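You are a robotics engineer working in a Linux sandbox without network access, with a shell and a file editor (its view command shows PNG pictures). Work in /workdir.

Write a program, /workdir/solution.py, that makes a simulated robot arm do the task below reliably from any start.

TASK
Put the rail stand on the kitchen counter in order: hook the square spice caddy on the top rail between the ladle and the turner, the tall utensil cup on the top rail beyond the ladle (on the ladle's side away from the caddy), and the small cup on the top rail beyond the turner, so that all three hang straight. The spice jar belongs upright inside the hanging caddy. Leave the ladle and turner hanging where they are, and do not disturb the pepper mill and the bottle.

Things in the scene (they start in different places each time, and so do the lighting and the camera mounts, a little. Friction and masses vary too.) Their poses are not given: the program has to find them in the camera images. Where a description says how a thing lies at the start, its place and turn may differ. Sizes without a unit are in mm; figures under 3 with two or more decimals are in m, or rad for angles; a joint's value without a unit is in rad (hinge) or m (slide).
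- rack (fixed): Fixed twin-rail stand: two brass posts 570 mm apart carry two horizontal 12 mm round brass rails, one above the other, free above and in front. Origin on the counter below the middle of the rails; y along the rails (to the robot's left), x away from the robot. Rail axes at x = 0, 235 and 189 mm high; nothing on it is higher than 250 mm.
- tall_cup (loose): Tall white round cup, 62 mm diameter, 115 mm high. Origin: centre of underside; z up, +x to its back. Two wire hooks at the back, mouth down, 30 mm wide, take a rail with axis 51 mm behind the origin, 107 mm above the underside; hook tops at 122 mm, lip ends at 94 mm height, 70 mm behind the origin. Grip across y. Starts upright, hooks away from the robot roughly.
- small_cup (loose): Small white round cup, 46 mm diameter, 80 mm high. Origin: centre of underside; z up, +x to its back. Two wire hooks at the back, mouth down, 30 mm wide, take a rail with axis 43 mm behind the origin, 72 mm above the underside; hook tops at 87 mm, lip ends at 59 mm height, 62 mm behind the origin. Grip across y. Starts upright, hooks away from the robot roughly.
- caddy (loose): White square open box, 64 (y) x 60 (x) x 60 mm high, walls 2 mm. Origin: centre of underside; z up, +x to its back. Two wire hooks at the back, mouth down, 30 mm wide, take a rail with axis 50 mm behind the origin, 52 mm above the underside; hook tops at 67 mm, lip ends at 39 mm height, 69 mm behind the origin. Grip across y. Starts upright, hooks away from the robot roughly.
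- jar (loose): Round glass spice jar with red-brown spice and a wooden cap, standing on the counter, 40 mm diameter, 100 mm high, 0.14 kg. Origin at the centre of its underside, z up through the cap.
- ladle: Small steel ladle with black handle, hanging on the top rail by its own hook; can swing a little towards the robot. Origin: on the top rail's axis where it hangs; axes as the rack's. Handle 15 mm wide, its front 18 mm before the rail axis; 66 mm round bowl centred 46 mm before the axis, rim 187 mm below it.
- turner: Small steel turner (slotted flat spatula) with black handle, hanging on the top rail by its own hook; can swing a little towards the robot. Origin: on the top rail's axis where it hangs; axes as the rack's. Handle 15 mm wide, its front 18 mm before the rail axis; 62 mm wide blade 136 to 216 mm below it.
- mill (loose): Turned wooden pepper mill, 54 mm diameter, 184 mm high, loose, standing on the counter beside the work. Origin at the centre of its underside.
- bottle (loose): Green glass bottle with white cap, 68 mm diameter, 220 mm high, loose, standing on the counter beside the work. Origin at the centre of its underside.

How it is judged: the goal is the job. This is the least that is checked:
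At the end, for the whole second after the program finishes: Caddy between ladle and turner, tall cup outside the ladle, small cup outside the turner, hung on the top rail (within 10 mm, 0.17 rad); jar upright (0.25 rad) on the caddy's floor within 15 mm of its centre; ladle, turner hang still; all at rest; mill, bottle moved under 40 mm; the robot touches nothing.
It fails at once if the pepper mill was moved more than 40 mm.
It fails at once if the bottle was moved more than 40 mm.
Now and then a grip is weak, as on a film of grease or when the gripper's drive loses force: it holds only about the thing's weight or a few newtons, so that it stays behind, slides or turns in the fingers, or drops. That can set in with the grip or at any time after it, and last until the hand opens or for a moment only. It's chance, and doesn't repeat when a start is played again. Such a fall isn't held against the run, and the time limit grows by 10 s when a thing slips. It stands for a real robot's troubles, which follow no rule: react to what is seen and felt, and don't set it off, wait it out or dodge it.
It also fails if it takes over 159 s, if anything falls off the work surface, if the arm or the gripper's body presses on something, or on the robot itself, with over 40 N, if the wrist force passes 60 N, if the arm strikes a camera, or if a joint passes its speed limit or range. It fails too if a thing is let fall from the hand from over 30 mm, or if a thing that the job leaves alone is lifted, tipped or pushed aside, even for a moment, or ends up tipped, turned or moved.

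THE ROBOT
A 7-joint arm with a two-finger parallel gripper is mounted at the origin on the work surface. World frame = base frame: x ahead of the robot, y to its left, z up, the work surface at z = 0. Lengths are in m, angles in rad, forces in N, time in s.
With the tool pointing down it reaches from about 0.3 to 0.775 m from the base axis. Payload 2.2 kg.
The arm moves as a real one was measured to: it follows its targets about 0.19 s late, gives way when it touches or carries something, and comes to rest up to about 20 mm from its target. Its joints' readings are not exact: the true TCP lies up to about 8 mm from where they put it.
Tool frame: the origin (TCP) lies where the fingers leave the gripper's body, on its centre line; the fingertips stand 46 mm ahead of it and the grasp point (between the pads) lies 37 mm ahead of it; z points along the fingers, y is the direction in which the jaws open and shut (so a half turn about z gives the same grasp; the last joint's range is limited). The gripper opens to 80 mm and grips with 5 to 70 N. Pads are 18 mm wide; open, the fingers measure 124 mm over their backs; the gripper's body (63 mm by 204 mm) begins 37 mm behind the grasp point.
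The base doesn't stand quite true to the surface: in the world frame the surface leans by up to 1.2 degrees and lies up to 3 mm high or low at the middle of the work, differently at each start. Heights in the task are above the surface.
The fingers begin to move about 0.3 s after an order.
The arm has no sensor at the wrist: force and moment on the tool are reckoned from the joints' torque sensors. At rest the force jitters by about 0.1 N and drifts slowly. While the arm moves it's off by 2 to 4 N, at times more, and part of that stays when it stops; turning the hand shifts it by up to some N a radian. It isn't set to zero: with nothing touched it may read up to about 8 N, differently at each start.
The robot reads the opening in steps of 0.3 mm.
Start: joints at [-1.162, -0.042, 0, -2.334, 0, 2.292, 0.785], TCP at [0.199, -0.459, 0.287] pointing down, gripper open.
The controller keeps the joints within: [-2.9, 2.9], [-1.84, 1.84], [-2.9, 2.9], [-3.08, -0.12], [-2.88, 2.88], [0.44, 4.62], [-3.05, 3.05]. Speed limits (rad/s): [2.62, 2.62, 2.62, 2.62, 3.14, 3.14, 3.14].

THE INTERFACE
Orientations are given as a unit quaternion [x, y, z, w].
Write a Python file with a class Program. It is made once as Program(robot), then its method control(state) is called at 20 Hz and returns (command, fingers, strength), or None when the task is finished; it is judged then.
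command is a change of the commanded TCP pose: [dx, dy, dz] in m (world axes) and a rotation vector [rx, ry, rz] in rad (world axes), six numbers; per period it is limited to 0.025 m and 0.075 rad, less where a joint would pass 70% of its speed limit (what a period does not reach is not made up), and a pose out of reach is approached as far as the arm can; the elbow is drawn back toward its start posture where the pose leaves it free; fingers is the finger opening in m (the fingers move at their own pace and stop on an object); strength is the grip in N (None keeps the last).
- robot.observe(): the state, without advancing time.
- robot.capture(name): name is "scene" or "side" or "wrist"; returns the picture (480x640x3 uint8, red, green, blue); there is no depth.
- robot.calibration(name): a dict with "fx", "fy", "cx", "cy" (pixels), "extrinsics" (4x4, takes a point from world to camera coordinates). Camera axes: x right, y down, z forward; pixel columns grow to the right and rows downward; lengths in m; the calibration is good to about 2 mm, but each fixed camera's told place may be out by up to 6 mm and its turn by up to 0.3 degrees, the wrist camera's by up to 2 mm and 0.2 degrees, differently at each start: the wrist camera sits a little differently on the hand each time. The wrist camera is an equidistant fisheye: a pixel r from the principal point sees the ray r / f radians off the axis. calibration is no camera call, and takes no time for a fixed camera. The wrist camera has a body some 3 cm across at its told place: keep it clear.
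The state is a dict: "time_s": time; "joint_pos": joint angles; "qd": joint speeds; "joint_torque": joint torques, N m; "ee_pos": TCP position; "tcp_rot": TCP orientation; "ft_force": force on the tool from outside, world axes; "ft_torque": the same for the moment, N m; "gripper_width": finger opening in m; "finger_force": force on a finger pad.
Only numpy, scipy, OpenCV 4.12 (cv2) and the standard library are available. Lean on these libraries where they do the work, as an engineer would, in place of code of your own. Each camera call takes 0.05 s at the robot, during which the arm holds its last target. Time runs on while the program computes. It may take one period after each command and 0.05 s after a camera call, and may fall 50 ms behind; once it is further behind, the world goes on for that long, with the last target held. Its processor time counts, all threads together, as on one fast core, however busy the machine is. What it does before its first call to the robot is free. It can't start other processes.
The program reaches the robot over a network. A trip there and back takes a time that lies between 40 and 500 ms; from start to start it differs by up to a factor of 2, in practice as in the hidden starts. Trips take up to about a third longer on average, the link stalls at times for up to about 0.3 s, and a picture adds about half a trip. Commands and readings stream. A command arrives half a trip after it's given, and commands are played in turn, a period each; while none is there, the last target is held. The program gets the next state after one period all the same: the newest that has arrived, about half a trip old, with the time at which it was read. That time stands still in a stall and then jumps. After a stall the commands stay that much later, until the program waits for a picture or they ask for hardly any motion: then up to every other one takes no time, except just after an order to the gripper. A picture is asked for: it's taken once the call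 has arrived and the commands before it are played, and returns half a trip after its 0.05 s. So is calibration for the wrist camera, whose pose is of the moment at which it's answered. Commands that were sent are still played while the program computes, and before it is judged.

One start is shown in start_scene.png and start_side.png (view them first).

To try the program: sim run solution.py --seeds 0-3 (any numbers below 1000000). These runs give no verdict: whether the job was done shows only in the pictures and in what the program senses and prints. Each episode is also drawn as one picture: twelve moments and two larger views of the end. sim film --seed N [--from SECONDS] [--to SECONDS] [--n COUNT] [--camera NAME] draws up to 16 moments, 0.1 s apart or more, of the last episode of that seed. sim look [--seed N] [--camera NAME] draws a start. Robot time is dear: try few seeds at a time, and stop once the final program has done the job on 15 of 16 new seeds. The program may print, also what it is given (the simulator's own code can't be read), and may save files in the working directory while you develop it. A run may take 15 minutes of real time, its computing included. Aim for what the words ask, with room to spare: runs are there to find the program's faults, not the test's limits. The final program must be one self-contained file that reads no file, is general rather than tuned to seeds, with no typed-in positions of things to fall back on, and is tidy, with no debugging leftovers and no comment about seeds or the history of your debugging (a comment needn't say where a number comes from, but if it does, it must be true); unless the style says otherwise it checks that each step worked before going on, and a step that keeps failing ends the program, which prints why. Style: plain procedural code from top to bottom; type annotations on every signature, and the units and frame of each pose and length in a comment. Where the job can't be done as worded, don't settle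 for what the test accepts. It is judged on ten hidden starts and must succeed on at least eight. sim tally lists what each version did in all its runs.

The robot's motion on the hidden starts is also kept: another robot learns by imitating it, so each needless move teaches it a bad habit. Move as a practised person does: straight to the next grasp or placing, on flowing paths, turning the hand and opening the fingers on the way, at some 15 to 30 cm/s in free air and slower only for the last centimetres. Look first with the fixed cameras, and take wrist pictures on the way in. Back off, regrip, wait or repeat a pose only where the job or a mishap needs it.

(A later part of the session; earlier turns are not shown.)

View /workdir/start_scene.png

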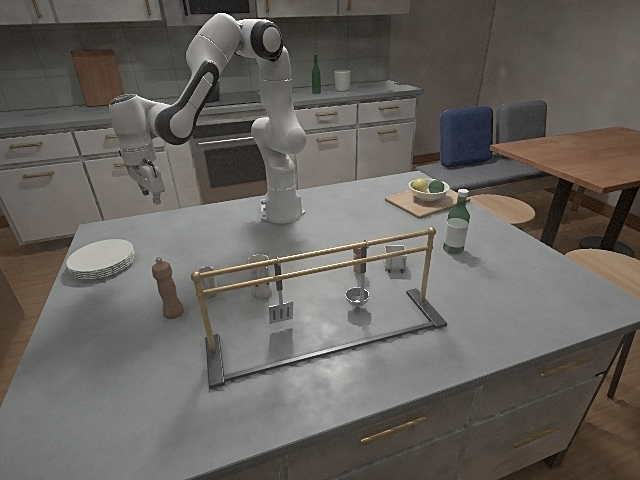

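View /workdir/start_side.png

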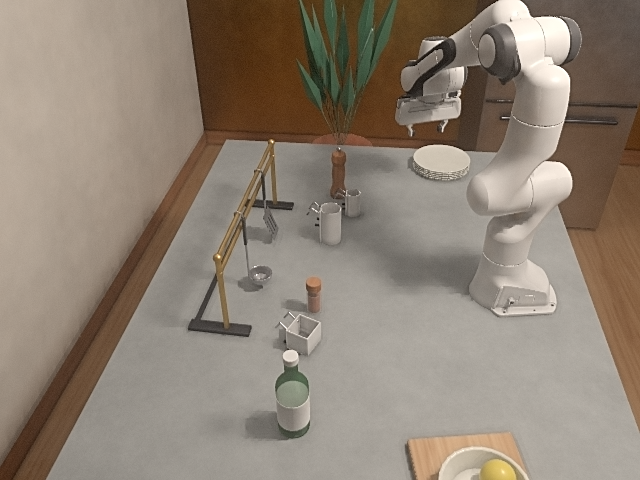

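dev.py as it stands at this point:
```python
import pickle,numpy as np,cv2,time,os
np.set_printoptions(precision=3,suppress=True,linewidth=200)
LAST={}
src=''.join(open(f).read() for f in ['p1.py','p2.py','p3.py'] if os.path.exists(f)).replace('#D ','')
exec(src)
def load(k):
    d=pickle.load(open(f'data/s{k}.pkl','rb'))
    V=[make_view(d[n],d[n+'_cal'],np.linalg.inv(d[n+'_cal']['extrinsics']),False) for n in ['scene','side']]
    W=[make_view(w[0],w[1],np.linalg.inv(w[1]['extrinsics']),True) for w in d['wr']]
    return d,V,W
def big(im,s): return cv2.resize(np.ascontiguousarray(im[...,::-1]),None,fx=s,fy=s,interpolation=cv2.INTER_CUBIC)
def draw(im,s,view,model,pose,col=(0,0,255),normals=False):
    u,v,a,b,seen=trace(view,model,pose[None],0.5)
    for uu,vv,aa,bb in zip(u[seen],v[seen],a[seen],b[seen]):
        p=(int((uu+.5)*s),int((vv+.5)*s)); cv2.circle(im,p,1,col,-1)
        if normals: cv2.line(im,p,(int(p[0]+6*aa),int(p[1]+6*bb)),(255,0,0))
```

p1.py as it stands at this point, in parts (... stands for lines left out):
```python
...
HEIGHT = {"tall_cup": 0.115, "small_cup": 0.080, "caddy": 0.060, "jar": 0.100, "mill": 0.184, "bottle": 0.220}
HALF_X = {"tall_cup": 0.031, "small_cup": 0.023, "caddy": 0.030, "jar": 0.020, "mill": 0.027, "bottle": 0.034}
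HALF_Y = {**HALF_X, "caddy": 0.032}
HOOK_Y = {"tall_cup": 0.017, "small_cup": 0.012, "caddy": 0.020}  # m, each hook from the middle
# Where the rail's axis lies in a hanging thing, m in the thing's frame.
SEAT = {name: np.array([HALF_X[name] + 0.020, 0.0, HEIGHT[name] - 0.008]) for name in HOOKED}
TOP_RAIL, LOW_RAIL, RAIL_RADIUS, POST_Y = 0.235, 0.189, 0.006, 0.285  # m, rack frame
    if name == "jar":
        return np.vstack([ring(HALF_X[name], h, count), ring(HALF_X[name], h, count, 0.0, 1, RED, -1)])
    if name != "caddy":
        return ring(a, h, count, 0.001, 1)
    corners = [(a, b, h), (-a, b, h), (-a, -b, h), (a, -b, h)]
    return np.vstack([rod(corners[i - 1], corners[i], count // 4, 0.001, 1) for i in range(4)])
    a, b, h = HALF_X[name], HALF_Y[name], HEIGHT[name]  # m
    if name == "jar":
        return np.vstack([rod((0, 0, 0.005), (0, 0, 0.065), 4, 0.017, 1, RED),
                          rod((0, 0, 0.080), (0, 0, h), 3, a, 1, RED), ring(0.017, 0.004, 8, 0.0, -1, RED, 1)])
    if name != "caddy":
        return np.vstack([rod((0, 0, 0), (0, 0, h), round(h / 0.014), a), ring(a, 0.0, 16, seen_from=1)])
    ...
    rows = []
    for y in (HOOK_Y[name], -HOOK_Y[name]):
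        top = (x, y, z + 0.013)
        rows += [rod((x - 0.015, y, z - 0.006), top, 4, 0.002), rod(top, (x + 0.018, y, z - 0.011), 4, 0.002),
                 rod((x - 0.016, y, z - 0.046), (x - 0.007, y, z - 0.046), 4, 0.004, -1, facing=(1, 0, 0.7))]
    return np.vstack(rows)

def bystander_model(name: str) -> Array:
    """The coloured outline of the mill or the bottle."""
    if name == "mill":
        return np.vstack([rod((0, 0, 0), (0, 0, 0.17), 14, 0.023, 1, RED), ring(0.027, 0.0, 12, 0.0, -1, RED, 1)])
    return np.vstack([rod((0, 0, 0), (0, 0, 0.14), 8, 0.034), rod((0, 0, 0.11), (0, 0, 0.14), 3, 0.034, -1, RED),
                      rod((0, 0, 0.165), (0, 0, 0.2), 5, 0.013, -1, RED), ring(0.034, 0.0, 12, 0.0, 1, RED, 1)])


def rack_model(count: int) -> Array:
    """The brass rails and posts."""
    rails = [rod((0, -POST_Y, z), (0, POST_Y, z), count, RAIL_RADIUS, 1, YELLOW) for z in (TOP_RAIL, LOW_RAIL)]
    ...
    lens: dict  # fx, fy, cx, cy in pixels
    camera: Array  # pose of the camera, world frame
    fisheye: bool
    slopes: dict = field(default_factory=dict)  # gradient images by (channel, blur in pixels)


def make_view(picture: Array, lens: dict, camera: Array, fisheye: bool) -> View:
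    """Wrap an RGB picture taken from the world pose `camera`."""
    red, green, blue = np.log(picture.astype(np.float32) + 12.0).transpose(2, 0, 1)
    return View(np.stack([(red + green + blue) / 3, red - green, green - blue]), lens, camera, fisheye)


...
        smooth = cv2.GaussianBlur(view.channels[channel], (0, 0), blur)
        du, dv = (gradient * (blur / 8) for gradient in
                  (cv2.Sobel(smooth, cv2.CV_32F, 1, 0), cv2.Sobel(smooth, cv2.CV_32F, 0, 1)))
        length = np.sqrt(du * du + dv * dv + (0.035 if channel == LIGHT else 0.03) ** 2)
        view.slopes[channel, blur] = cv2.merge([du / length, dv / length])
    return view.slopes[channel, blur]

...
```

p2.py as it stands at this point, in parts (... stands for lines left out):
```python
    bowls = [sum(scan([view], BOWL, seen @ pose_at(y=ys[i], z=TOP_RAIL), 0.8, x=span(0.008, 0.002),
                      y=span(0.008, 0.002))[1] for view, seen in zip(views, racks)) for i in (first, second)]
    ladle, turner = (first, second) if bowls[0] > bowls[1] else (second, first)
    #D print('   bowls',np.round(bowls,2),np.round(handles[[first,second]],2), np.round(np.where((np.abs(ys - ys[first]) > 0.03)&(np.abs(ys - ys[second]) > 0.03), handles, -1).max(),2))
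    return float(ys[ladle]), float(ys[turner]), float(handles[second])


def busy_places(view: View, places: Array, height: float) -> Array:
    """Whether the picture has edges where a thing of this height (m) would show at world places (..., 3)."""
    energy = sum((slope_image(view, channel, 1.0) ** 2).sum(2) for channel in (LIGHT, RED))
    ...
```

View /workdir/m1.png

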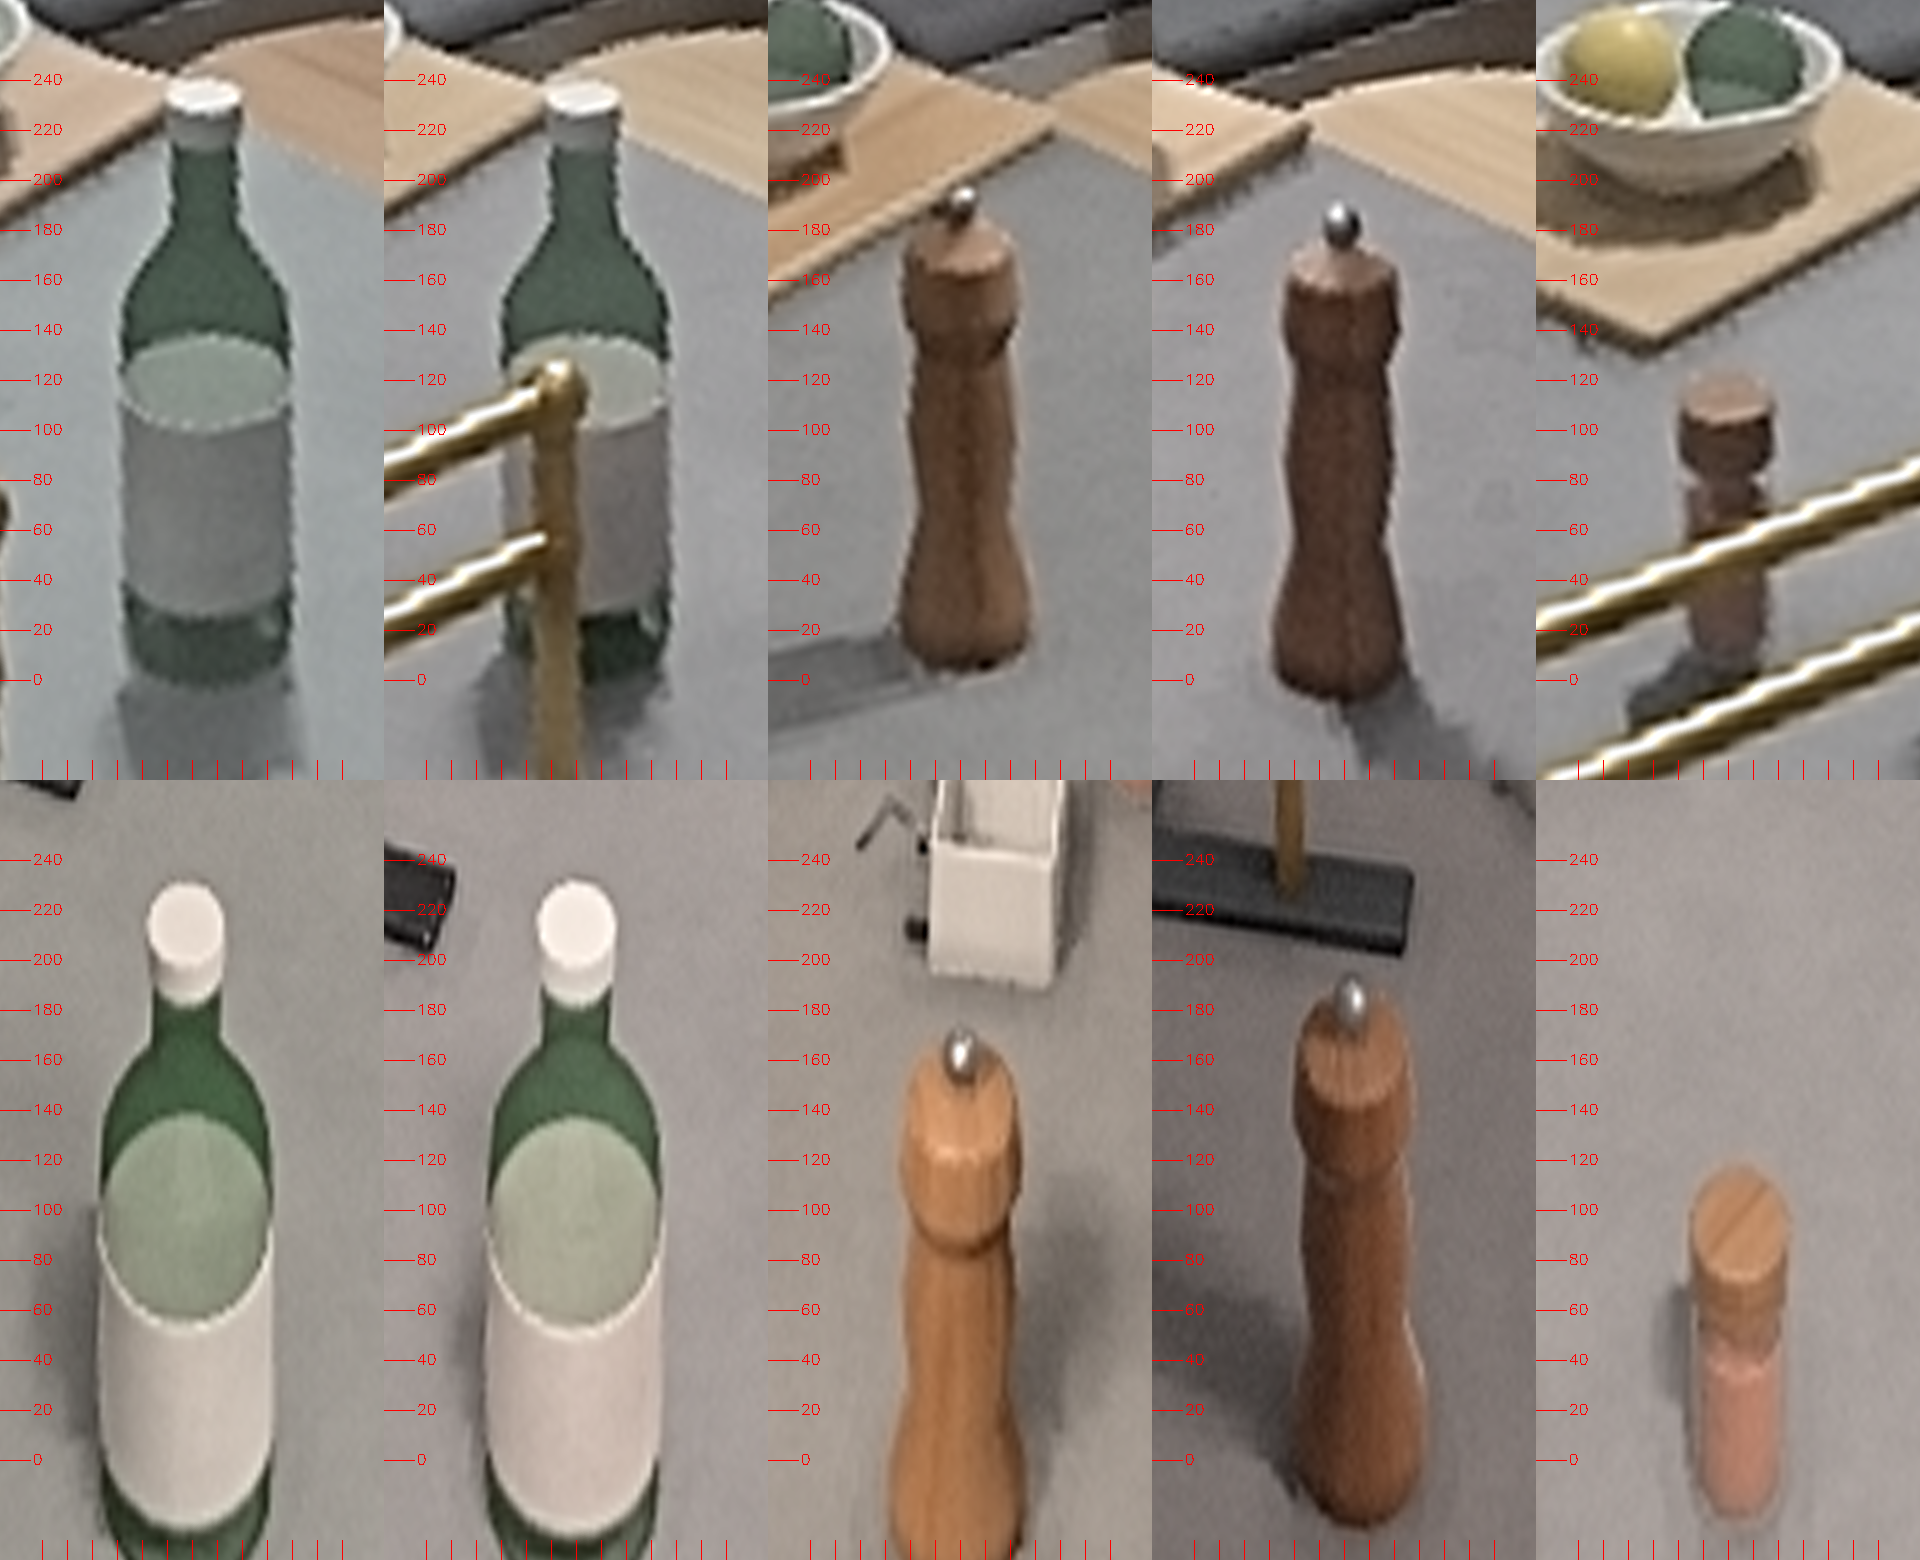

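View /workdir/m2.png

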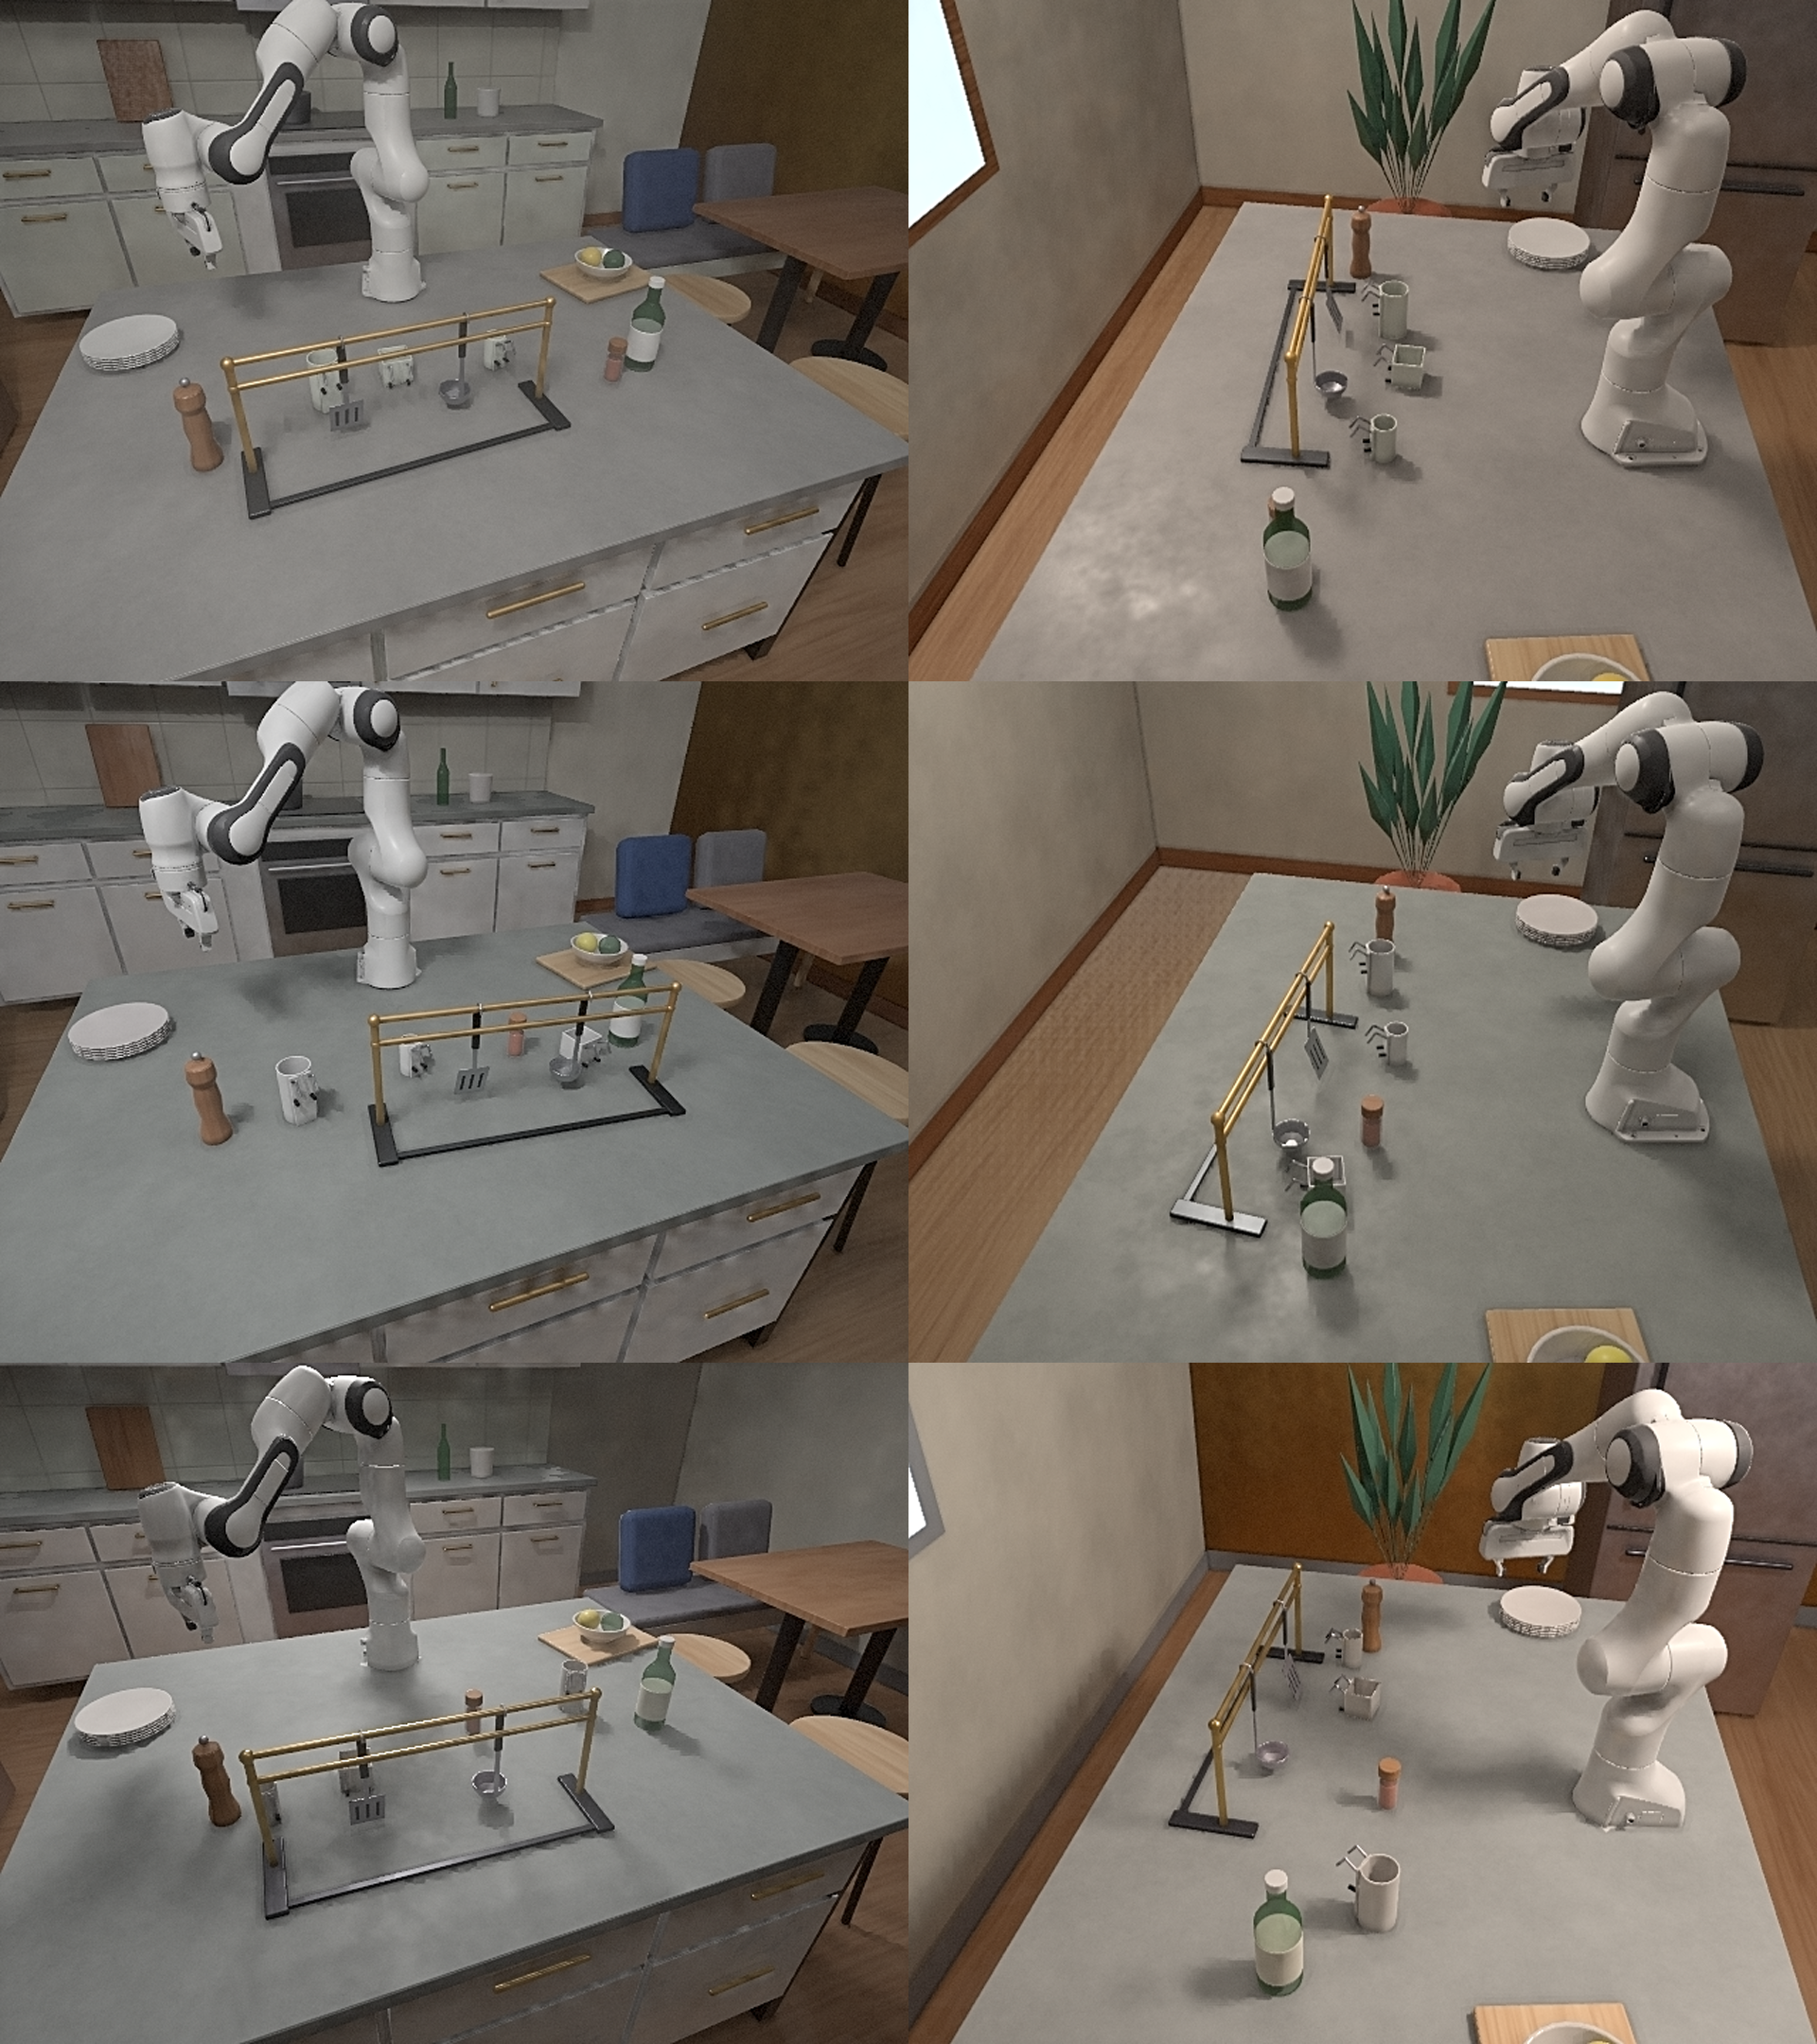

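```bash
cd /workdir; python3 - <<'E'
s=open('p1.py').read()
def rep(a,b):
    global s
    assert a in s,a
    s=s.replace(a,b)
rep('HOOK_Y = {"tall_cup": 0.017, "small_cup": 0.012, "caddy": 0.020}','HOOK_Y = {"tall_cup": 0.0165, "small_cup": 0.0125, "caddy": 0.0205}')
rep('''# Where the rail's''','''# Outlines of the two things to be left alone, as (height, radius) in m.
PROFILE = {"mill": [(0, 0.027), (0.02, 0.026), (0.05, 0.020), (0.08, 0.022), (0.12, 0.019), (0.135, 0.024),
                    (0.165, 0.023), (0.184, 0.007)],
           "bottle": [(0, 0.034), (0.135, 0.034), (0.172, 0.013), (0.203, 0.013), (0.22, 0.015)]}
# Where the rail's''')
rep('ring(0.017, 0.004, 8, 0.0, -1, RED, 1)','ring(0.017, 0.004, 8, 0.0, 1, RED, 1)')
a=s.index('    if name == "mill":\n        return np.vstack([rod((0, 0, 0)');b=s.index('def rack_model')
s=s[:a]+'''    def sides(heights: Any, contrast: int, channel: int) -> list[Array]:
        return [rod((0, 0, z - 0.001), (0, 0, z + 0.001), 1, np.interp(z, *zip(*PROFILE[name])), contrast, channel)
                for z in heights]

    if name == "mill":
        return np.vstack(sides(np.linspace(0.005, 0.16, 12), 1, RED)
                         + [ring(0.027, 0.002, 16, 0.0, 1, RED, 1), ring(0.022, 0.165, 12, 0.0, 1, RED, -1)])
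    label = [ring(0.034, 0.028, 16, 0.0, 1, LIGHT, 1), ring(0.034, 0.105, 16, 0.0, 1, LIGHT, -1)]
    return np.vstack(sides((0.01, 0.02, 0.12, 0.13, 0.145, 0.175, 0.185, 0.195), -1, RED) + label
                     + [ring(0.034, 0.0, 16, 0.0, -1, RED, 1), ring(0.015, 0.22, 8, 0.0, 1, LIGHT, -1)])


def whole_model(name: str, count: int = 16) -> Array:
    """All of a thing but its hooks, with `count` samples round its top."""
    return bystander_model(name) if name in PROFILE else np.vstack([rim_model(name, count), wall_model(name)])


'''+s[b:]
rep('''    slopes: dict''','''    unexplained: Array  # (rows, columns): 0 where a thing that is already found covers the picture, else 1
    slopes: dict''')
rep('''    return View(np.stack([(red + green + blue) / 3, red - green, green - blue]), lens, camera, fisheye)''','''    channels = np.stack([(red + green + blue) / 3, red - green, green - blue])
    return View(channels, lens, camera, fisheye, np.ones_like(red))''')
rep('''        length = np.sqrt(du * du + dv * dv + (0.035 if channel == LIGHT else 0.03) ** 2)
        view.slopes[channel, blur] = cv2.merge([du / length, dv / length])''','''        gain = view.unexplained / np.sqrt(du * du + dv * dv + (0.035 if channel == LIGHT else 0.03) ** 2)
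        view.slopes[channel, blur] = cv2.merge([du * gain, dv * gain])''')
rep('''        return ring(a, h, count, 0.001, 1)''','''        return ring(a - 0.0002, h, count, 0.001, 1)''')
rep('top, 4, 0.002), rod(top, (x + 0.018, y, z - 0.011), 4, 0.002)','top, 4, 0.0017), rod(top, (x + 0.018, y, z - 0.011), 4, 0.0017)')
open('p1.py','w').write(s)
s=open('p2.py').read()
s=s[:s.index('def busy_places')]+'''def busy_places(view: View, places: Array, name: str) -> Array:
    """Whether the picture has the colour or the edges that the thing would show at world places (..., 3)."""
    tint = cv2.blur(view.channels[RED], (3, 3)) - np.median(view.channels[RED, 200:400, 200:400])
    if name in HOOKED:
        busy = cv2.blur((slope_image(view, LIGHT, 1.0) ** 2).sum(2), (15, 15)) > 0.15
    else:
        busy = tint < -0.08 if name == "bottle" else tint > 0.12
    busy = cv2.dilate((busy * view.unexplained).astype(np.uint8), np.ones((7, 7)))
    local = apply(np.linalg.inv(view.camera), places + [0, 0, 0.7 * HEIGHT[name]]).astype(np.float32)
    u, v = to_pixels(view, *np.moveaxis(local, -1, 0))
    return cv2.remap(np.where(view.unexplained > 0, 2 * busy, 1).astype(np.uint8), u, v, cv2.INTER_NEAREST)


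def refine_standing(views: list[View], name: str, pose: Array) -> tuple[float, list[Array], Array]:
    """Fit a standing thing near a world pose in each view by itself: the calibrations do not quite agree.

    Returns the score, the world pose in each view, and their weighted mean.
    """
    model = whole_model(name, 24)
    turn = {"yaw": 0.05} if name == "caddy" else {}
    fits = []
    for view in views:
        fit, _ = scan([view], model, pose, 1.0, x=span(0.012, 0.003), y=span(0.012, 0.003))
        fits.append(polish([view], model, fit, 0.8, x=0.001, y=0.001, **turn))
    poses, scores = [fit for fit, _ in fits], np.array([score for _, score in fits])
    weights = np.maximum(scores, 0.01) ** 2
    yaw = np.average([yaw_of(np.linalg.inv(pose) @ fit) for fit in poses], weights=weights) + yaw_of(pose)
    score = scores.mean()
    if name in HOOKED:
        yaws = yaw + (np.arange(4) * np.pi / 2 if name == "caddy" else span(np.pi, 0.06))
        hooks = np.mean([match(view, hook_model(name), pose_at(*fit[:3, 3], yaws), 0.7)
                         for view, fit in zip(views, poses)], 0)
        best = (hooks + 0.1 * np.cos(yaws)).argmax()  # the hooks tend to point away from the robot
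        yaw, score = yaws[best], score + 0.3 * hooks[best]
    place = np.average([fit[:3, 3] for fit in poses], 0, weights)
    return float(score), [pose_at(*fit[:3, 3], yaw) for fit in poses], pose_at(*place, yaw)


def find_standing(views: list[View], name: str, level: float, taken: list[Array]) -> tuple[float, list[Array], Array]:
    """Search the counter, at world height `level` (m), away from the world poses `taken`; see refine_standing."""
    step = 0.004  # m
    x, y = np.meshgrid(np.arange(0.24, 0.72, step), span(0.56, step), indexing="ij")
    places = np.stack([x, y, np.full_like(x, level)], -1)  # m, world
    free = np.sum([busy_places(view, places, name) for view in views], 0) >= 2 * len(views) - 1
    for other in taken:
        free &= np.hypot(x - other[0, 3], y - other[1, 3]) > 0.045
    if not free.any():
        return 0.0, [], np.eye(4)
    yaws = np.arange(8) * np.pi / 16 if name == "caddy" else np.zeros(1)
    poses = pose_at(*places[free].T[..., None], yaws)
    scores = np.zeros((len(views),) + x.shape + yaws.shape)
    for view, score in zip(views, scores):
        score[free] = match(view, whole_model(name), poses, 1.1)
    joint = (ndimage.maximum_filter(scores, (1, 5, 5, 1)) + 0.1 * scores).mean(0)
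    found = []
    for _ in range(4):
        i, j, k = np.unravel_index(joint.argmax(), joint.shape)
        found.append(refine_standing(views, name, pose_at(*places[i, j], yaws[k])))
        joint[np.hypot(x - x[i, j], y - y[i, j]) < 0.025] = 0.0
    #D b=max(found,key=lambda f:f[0]); LAST[name]=(b[0],max([f[0] for f in found if np.linalg.norm(f[2][:3,3]-b[2][:3,3])>.04]+[0]),free.sum())
    return max(found, key=lambda fit: fit[0])


def cover(view: View, name: str, pose: Array) -> None:
    """Blank a thing at a world pose out of the view, so that its edges are not taken for another's."""
    u, v, *_ = trace(view, whole_model(name), pose[None], 1.0)
    outline = cv2.convexHull(np.stack([u[0], v[0]], 1).round().astype(np.int32))
    cv2.fillConvexPoly(view.unexplained, outline, 0.0)
    cv2.polylines(view.unexplained, [outline], True, 0.0, 3)
    view.slopes.clear()


def find_things(views: list[View], names: list[str], level: float) -> dict[str, tuple[Array, float]]:
    """World pose and score of each named thing standing at world height `level` (m), the clearest first."""
    found: dict[str, tuple[Array, float]] = {}
    waiting = list(names)
    for least in (0.45, 0.35, 0.0):
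        for name in list(waiting):
            score, fits, pose = find_standing(views, name, level, [pose for pose, _ in found.values()])
            if score >= least:
                found[name] = pose, score
                waiting.remove(name)
                for view, fit in zip(views, fits):
                    cover(view, name, fit)
    return found

'''
s=s.replace("    #D print('   bowls'","    #X print('   bowls'")
open('p2.py','w').write(s)
E
cat > t.py <<'E'
from dev import *
import sys
out=[];res={}
for k in range(24):
    d,V,W=load(k);t=time.process_time()
    rack,s=find_rack(V); t1=time.process_time()-t
    l,tu,su=find_utensils(V,rack)
    F=find_things(V,['bottle','mill','tall_cup','jar','small_cup','caddy'],rack[2,3]);P={n:F[n][0] for n in F}
    print(k,'t %.1f'%(time.process_time()-t),' | '.join('%s %.3f %.3f %.2f s%.2f/%.2f'%(n[:4],*P[n][:2,3],yaw_of(P[n]),*LAST[n][:2]) for n in F)); res[k]=(rack,l,tu,P)
    ims=[]
    for v,n in zip(V,['scene','side']):
        im=big(d[n],2)
        for (n2,p),c in zip(P.items(),[(0,0,255),(255,0,0),(0,255,0),(0,0,255),(255,0,255),(255,128,0)]):
            draw(im,2,v,np.vstack([whole_model(n2)]+([hook_model(n2)] if n2 in HOOKED else [])),p,c)
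        ims.append(im)
    out.append(ims[1][240:880,460:780])
pickle.dump(res,open('res.pkl','wb'))
cv2.imwrite(f'm1.png',np.vstack([np.hstack(out[6*r:6*r+6]) for r in range(2)]))
cv2.imwrite(f'm2.png',np.vstack([np.hstack(out[6*r:6*r+6]) for r in range(2,4)]))
E
export OMP_NUM_THREADS=1 OPENBLAS_NUM_THREADS=1; python3 t.py
```

View /workdir/m1.png

View /workdir/m2.png

```text
0 t 7.3 bott 0.520 0.479 0.00 s0.50/0.00 | mill 0.510 -0.457 0.00 s0.54/0.00 | jar 0.413 -0.128 0.00 s0.49/0.00 | tall 0.504 0.030 -0.12 s0.32/0.24 | smal 0.521 -0.084 0.24 s0.28/0.20 | cadd 0.391 0.221 -0.98 s0.24/0.18
1 t 6.9 bott 0.538 -0.462 0.00 s0.63/0.00 | mill 0.545 0.463 0.00 s0.63/0.35 | tall 0.508 0.172 -0.36 s0.54/0.28 | smal 0.467 -0.386 0.48 s0.49/0.24 | jar 0.425 -0.001 0.00 s0.38/0.17 | cadd 0.504 0.007 -0.20 s0.31/0.27
2 t 5.3 bott 0.540 -0.443 0.00 s0.49/0.00 | mill 0.497 0.457 0.00 s0.64/0.31 | cadd 0.534 0.240 0.10 s0.50/0.22 | tall 0.499 -0.073 0.84 s0.42/0.23 | jar 0.478 0.152 0.00 s0.41/0.00 | smal 0.400 -0.325 -0.78 s0.40/0.24
3 t 7.5 bott 0.517 -0.490 0.00 s0.54/0.00 | mill 0.444 0.499 0.00 s0.48/0.24 | jar 0.373 0.336 0.00 s0.46/0.00 | tall 0.349 -0.336 -0.78 s0.42/0.30 | smal 0.442 0.103 0.66 s0.40/0.30 | cadd 0.550 -0.190 -0.80 s0.32/0.23
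4 t 5.0 bott 0.561 0.499 0.00 s0.45/0.00 | mill 0.540 -0.435 0.00 s0.52/0.00 | smal 0.431 -0.266 0.06 s0.47/0.25 | jar 0.454 -0.011 0.00 s0.41/0.00 | cadd 0.514 -0.187 0.40 s0.38/0.19 | tall 0.559 0.394 0.54 s0.33/0.22
5 t 3.4 mill 0.501 -0.469 0.00 s0.51/0.00 | jar 0.440 0.386 0.00 s0.47/0.19 | cadd 0.383 -0.309 0.18 s0.50/0.24 | bott 0.534 0.465 0.00 s0.43/0.00 | tall 0.522 0.062 0.18 s0.38/0.22 | smal 0.503 -0.150 0.24 s0.39/0.27
6 t 7.2 bott 0.522 0.489 0.00 s0.46/0.00 | mill 0.524 -0.446 0.00 s0.63/0.00 | tall 0.395 0.349 -0.36 s0.52/0.27 | jar 0.414 0.085 0.00 s0.49/0.00 | smal 0.556 -0.371 0.00 s0.35/0.21 | cadd 0.505 -0.199 -0.20 s0.23/0.19
7 t 5.1 bott 0.540 -0.464 0.00 s0.51/0.00 | cadd 0.502 -0.111 0.02 s0.48/0.26 | mill 0.530 0.408 0.00 s0.44/0.00 | tall 0.466 0.098 0.90 s0.43/0.26 | jar 0.387 -0.373 0.00 s0.42/0.00 | smal 0.459 0.296 -0.42 s0.39/0.28
8 t 7.2 mill 0.463 0.430 0.00 s0.48/0.26 | jar 0.355 -0.262 0.00 s0.49/0.16 | bott 0.504 -0.500 0.00 s0.39/0.00 | tall 0.430 0.032 0.30 s0.41/0.27 | cadd 0.448 0.266 0.19 s0.38/0.24 | smal 0.422 -0.109 -0.42 s0.34/0.24
9 t 6.7 mill 0.467 -0.455 0.00 s0.54/0.00 | bott 0.505 0.471 0.00 s0.39/0.00 | jar 0.525 -0.219 0.00 s0.39/0.00 | smal 0.483 -0.097 0.54 s0.37/0.24 | tall 0.715 0.079 -0.90 s0.29/0.28 | cadd 0.337 0.279 -0.41 s0.24/0.20
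10 t 6.7 jar 0.373 -0.286 0.00 s0.48/0.21 | smal 0.497 -0.088 0.06 s0.45/0.21 | bott 0.476 -0.488 0.00 s0.44/0.00 | mill 0.438 0.468 0.00 s0.41/0.00 | tall 0.481 0.204 -1.44 s0.41/0.27 | cadd 0.524 0.038 -0.39 s0.28/0.17
11 t 7.5 mill 0.534 0.473 0.00 s0.59/0.00 | jar 0.403 -0.380 0.00 s0.56/0.00 | bott 0.511 -0.511 0.00 s0.43/0.00 | tall 0.477 -0.182 -0.36 s0.45/0.24 | smal 0.459 0.144 0.00 s0.31/0.25 | cadd 0.374 0.335 0.96 s0.27/0.23
12 t 5.3 bott 0.430 -0.417 0.00 s0.57/0.00 | mill 0.583 0.475 0.00 s0.66/0.00 | tall 0.443 0.273 0.30 s0.51/0.26 | smal 0.567 0.069 -0.30 s0.55/0.29 | jar 0.560 -0.264 0.00 s0.40/0.00 | cadd 0.413 -0.140 0.40 s0.42/0.22
13 t 8.2 bott 0.505 0.513 0.00 s0.53/0.00 | mill 0.412 -0.442 0.00 s0.62/0.00 | tall 0.520 0.203 0.36 s0.39/0.23 | jar 0.424 -0.218 0.00 s0.44/0.14 | smal 0.409 0.395 0.12 s0.41/0.26 | cadd 0.661 -0.366 -1.60 s0.27/0.20
14 t 4.4 mill 0.574 -0.474 0.00 s0.50/0.25 | tall 0.468 -0.246 0.18 s0.47/0.32 | smal 0.437 0.137 0.18 s0.50/0.28 | cadd 0.418 -0.090 -0.01 s0.49/0.21 | bott 0.538 0.453 0.00 s0.43/0.00 | jar 0.573 0.356 0.00 s0.16/0.14
15 t 8.0 bott 0.479 0.452 0.00 s0.52/0.00 | mill 0.534 -0.446 0.00 s0.47/0.00 | smal 0.445 -0.063 0.36 s0.51/0.27 | tall 0.524 -0.304 0.36 s0.38/0.24 | jar 0.458 0.177 0.00 s0.41/0.00 | cadd 0.641 -0.125 -1.62 s0.27/0.26
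16 t 5.4 bott 0.474 0.462 0.00 s0.49/0.00 | mill 0.502 -0.473 0.00 s0.70/0.00 | tall 0.409 -0.204 0.36 s0.45/0.27 | jar 0.455 0.079 0.00 s0.47/0.00 | smal 0.493 -0.262 -0.18 s0.49/0.25 | cadd 0.382 0.210 0.46 s0.35/0.33
17 t 4.8 bott 0.515 -0.481 0.00 s0.59/0.00 | mill 0.479 0.497 0.00 s0.53/0.00 | tall 0.416 -0.254 0.12 s0.47/0.28 | jar 0.411 0.094 0.00 s0.50/0.00 | smal 0.493 -0.098 0.78 s0.54/0.33 | cadd 0.422 0.289 -0.28 s0.35/0.27
18 t 7.7 bott 0.459 0.507 0.00 s0.46/0.00 | mill 0.452 -0.477 0.00 s0.56/0.24 | smal 0.421 0.232 0.78 s0.57/0.26 | tall 0.319 -0.369 -0.36 s0.40/0.23 | jar 0.510 0.060 0.00 s0.43/0.15 | cadd 0.481 -0.054 -0.38 s0.27/0.20
19 t 5.0 bott 0.447 0.469 0.00 s0.50/0.00 | mill 0.552 -0.421 0.00 s0.60/0.28 | tall 0.520 0.018 -0.06 s0.55/0.24 | smal 0.371 -0.363 0.06 s0.54/0.26 | jar 0.431 0.283 0.00 s0.37/0.00 | cadd 0.529 -0.143 -0.19 s0.36/0.17
20 t 7.8 bott 0.468 0.440 0.00 s0.51/0.00 | mill 0.555 -0.443 0.00 s0.54/0.00 | tall 0.537 0.035 0.24 s0.45/0.24 | smal 0.415 -0.125 0.36 s0.46/0.26 | jar 0.544 -0.345 0.00 s0.31/0.16 | cadd 0.698 -0.175 -1.59 s0.31/0.28
21 t 8.3 bott 0.465 0.462 0.00 s0.51/0.00 | tall 0.458 -0.374 -0.36 s0.47/0.21 | jar 0.390 0.322 0.00 s0.48/0.23 | mill 0.475 -0.501 0.00 s0.43/0.00 | smal 0.534 0.171 -0.48 s0.39/0.29 | cadd 0.481 -0.193 -0.54 s0.27/0.16
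22 t 4.0 bott 0.528 -0.461 0.00 s0.56/0.00 | mill 0.535 0.482 0.00 s0.49/0.24 | tall 0.427 -0.316 -0.12 s0.47/0.22 | smal 0.412 0.083 -0.12 s0.46/0.27 | cadd 0.429 0.332 0.36 s0.50/0.25 | jar 0.469 -0.001 0.00 s0.35/0.00
23 t 7.7 bott 0.501 -0.503 0.00 s0.57/0.00 | mill 0.525 0.460 0.00 s0.47/0.22 | tall 0.417 -0.176 -0.18 s0.47/0.24 | jar 0.449 0.170 0.00 s0.44/0.00 | smal 0.396 0.232 0.96 s0.33/0.29 | cadd 0.652 -0.196 -1.61 s0.27/0.26
```

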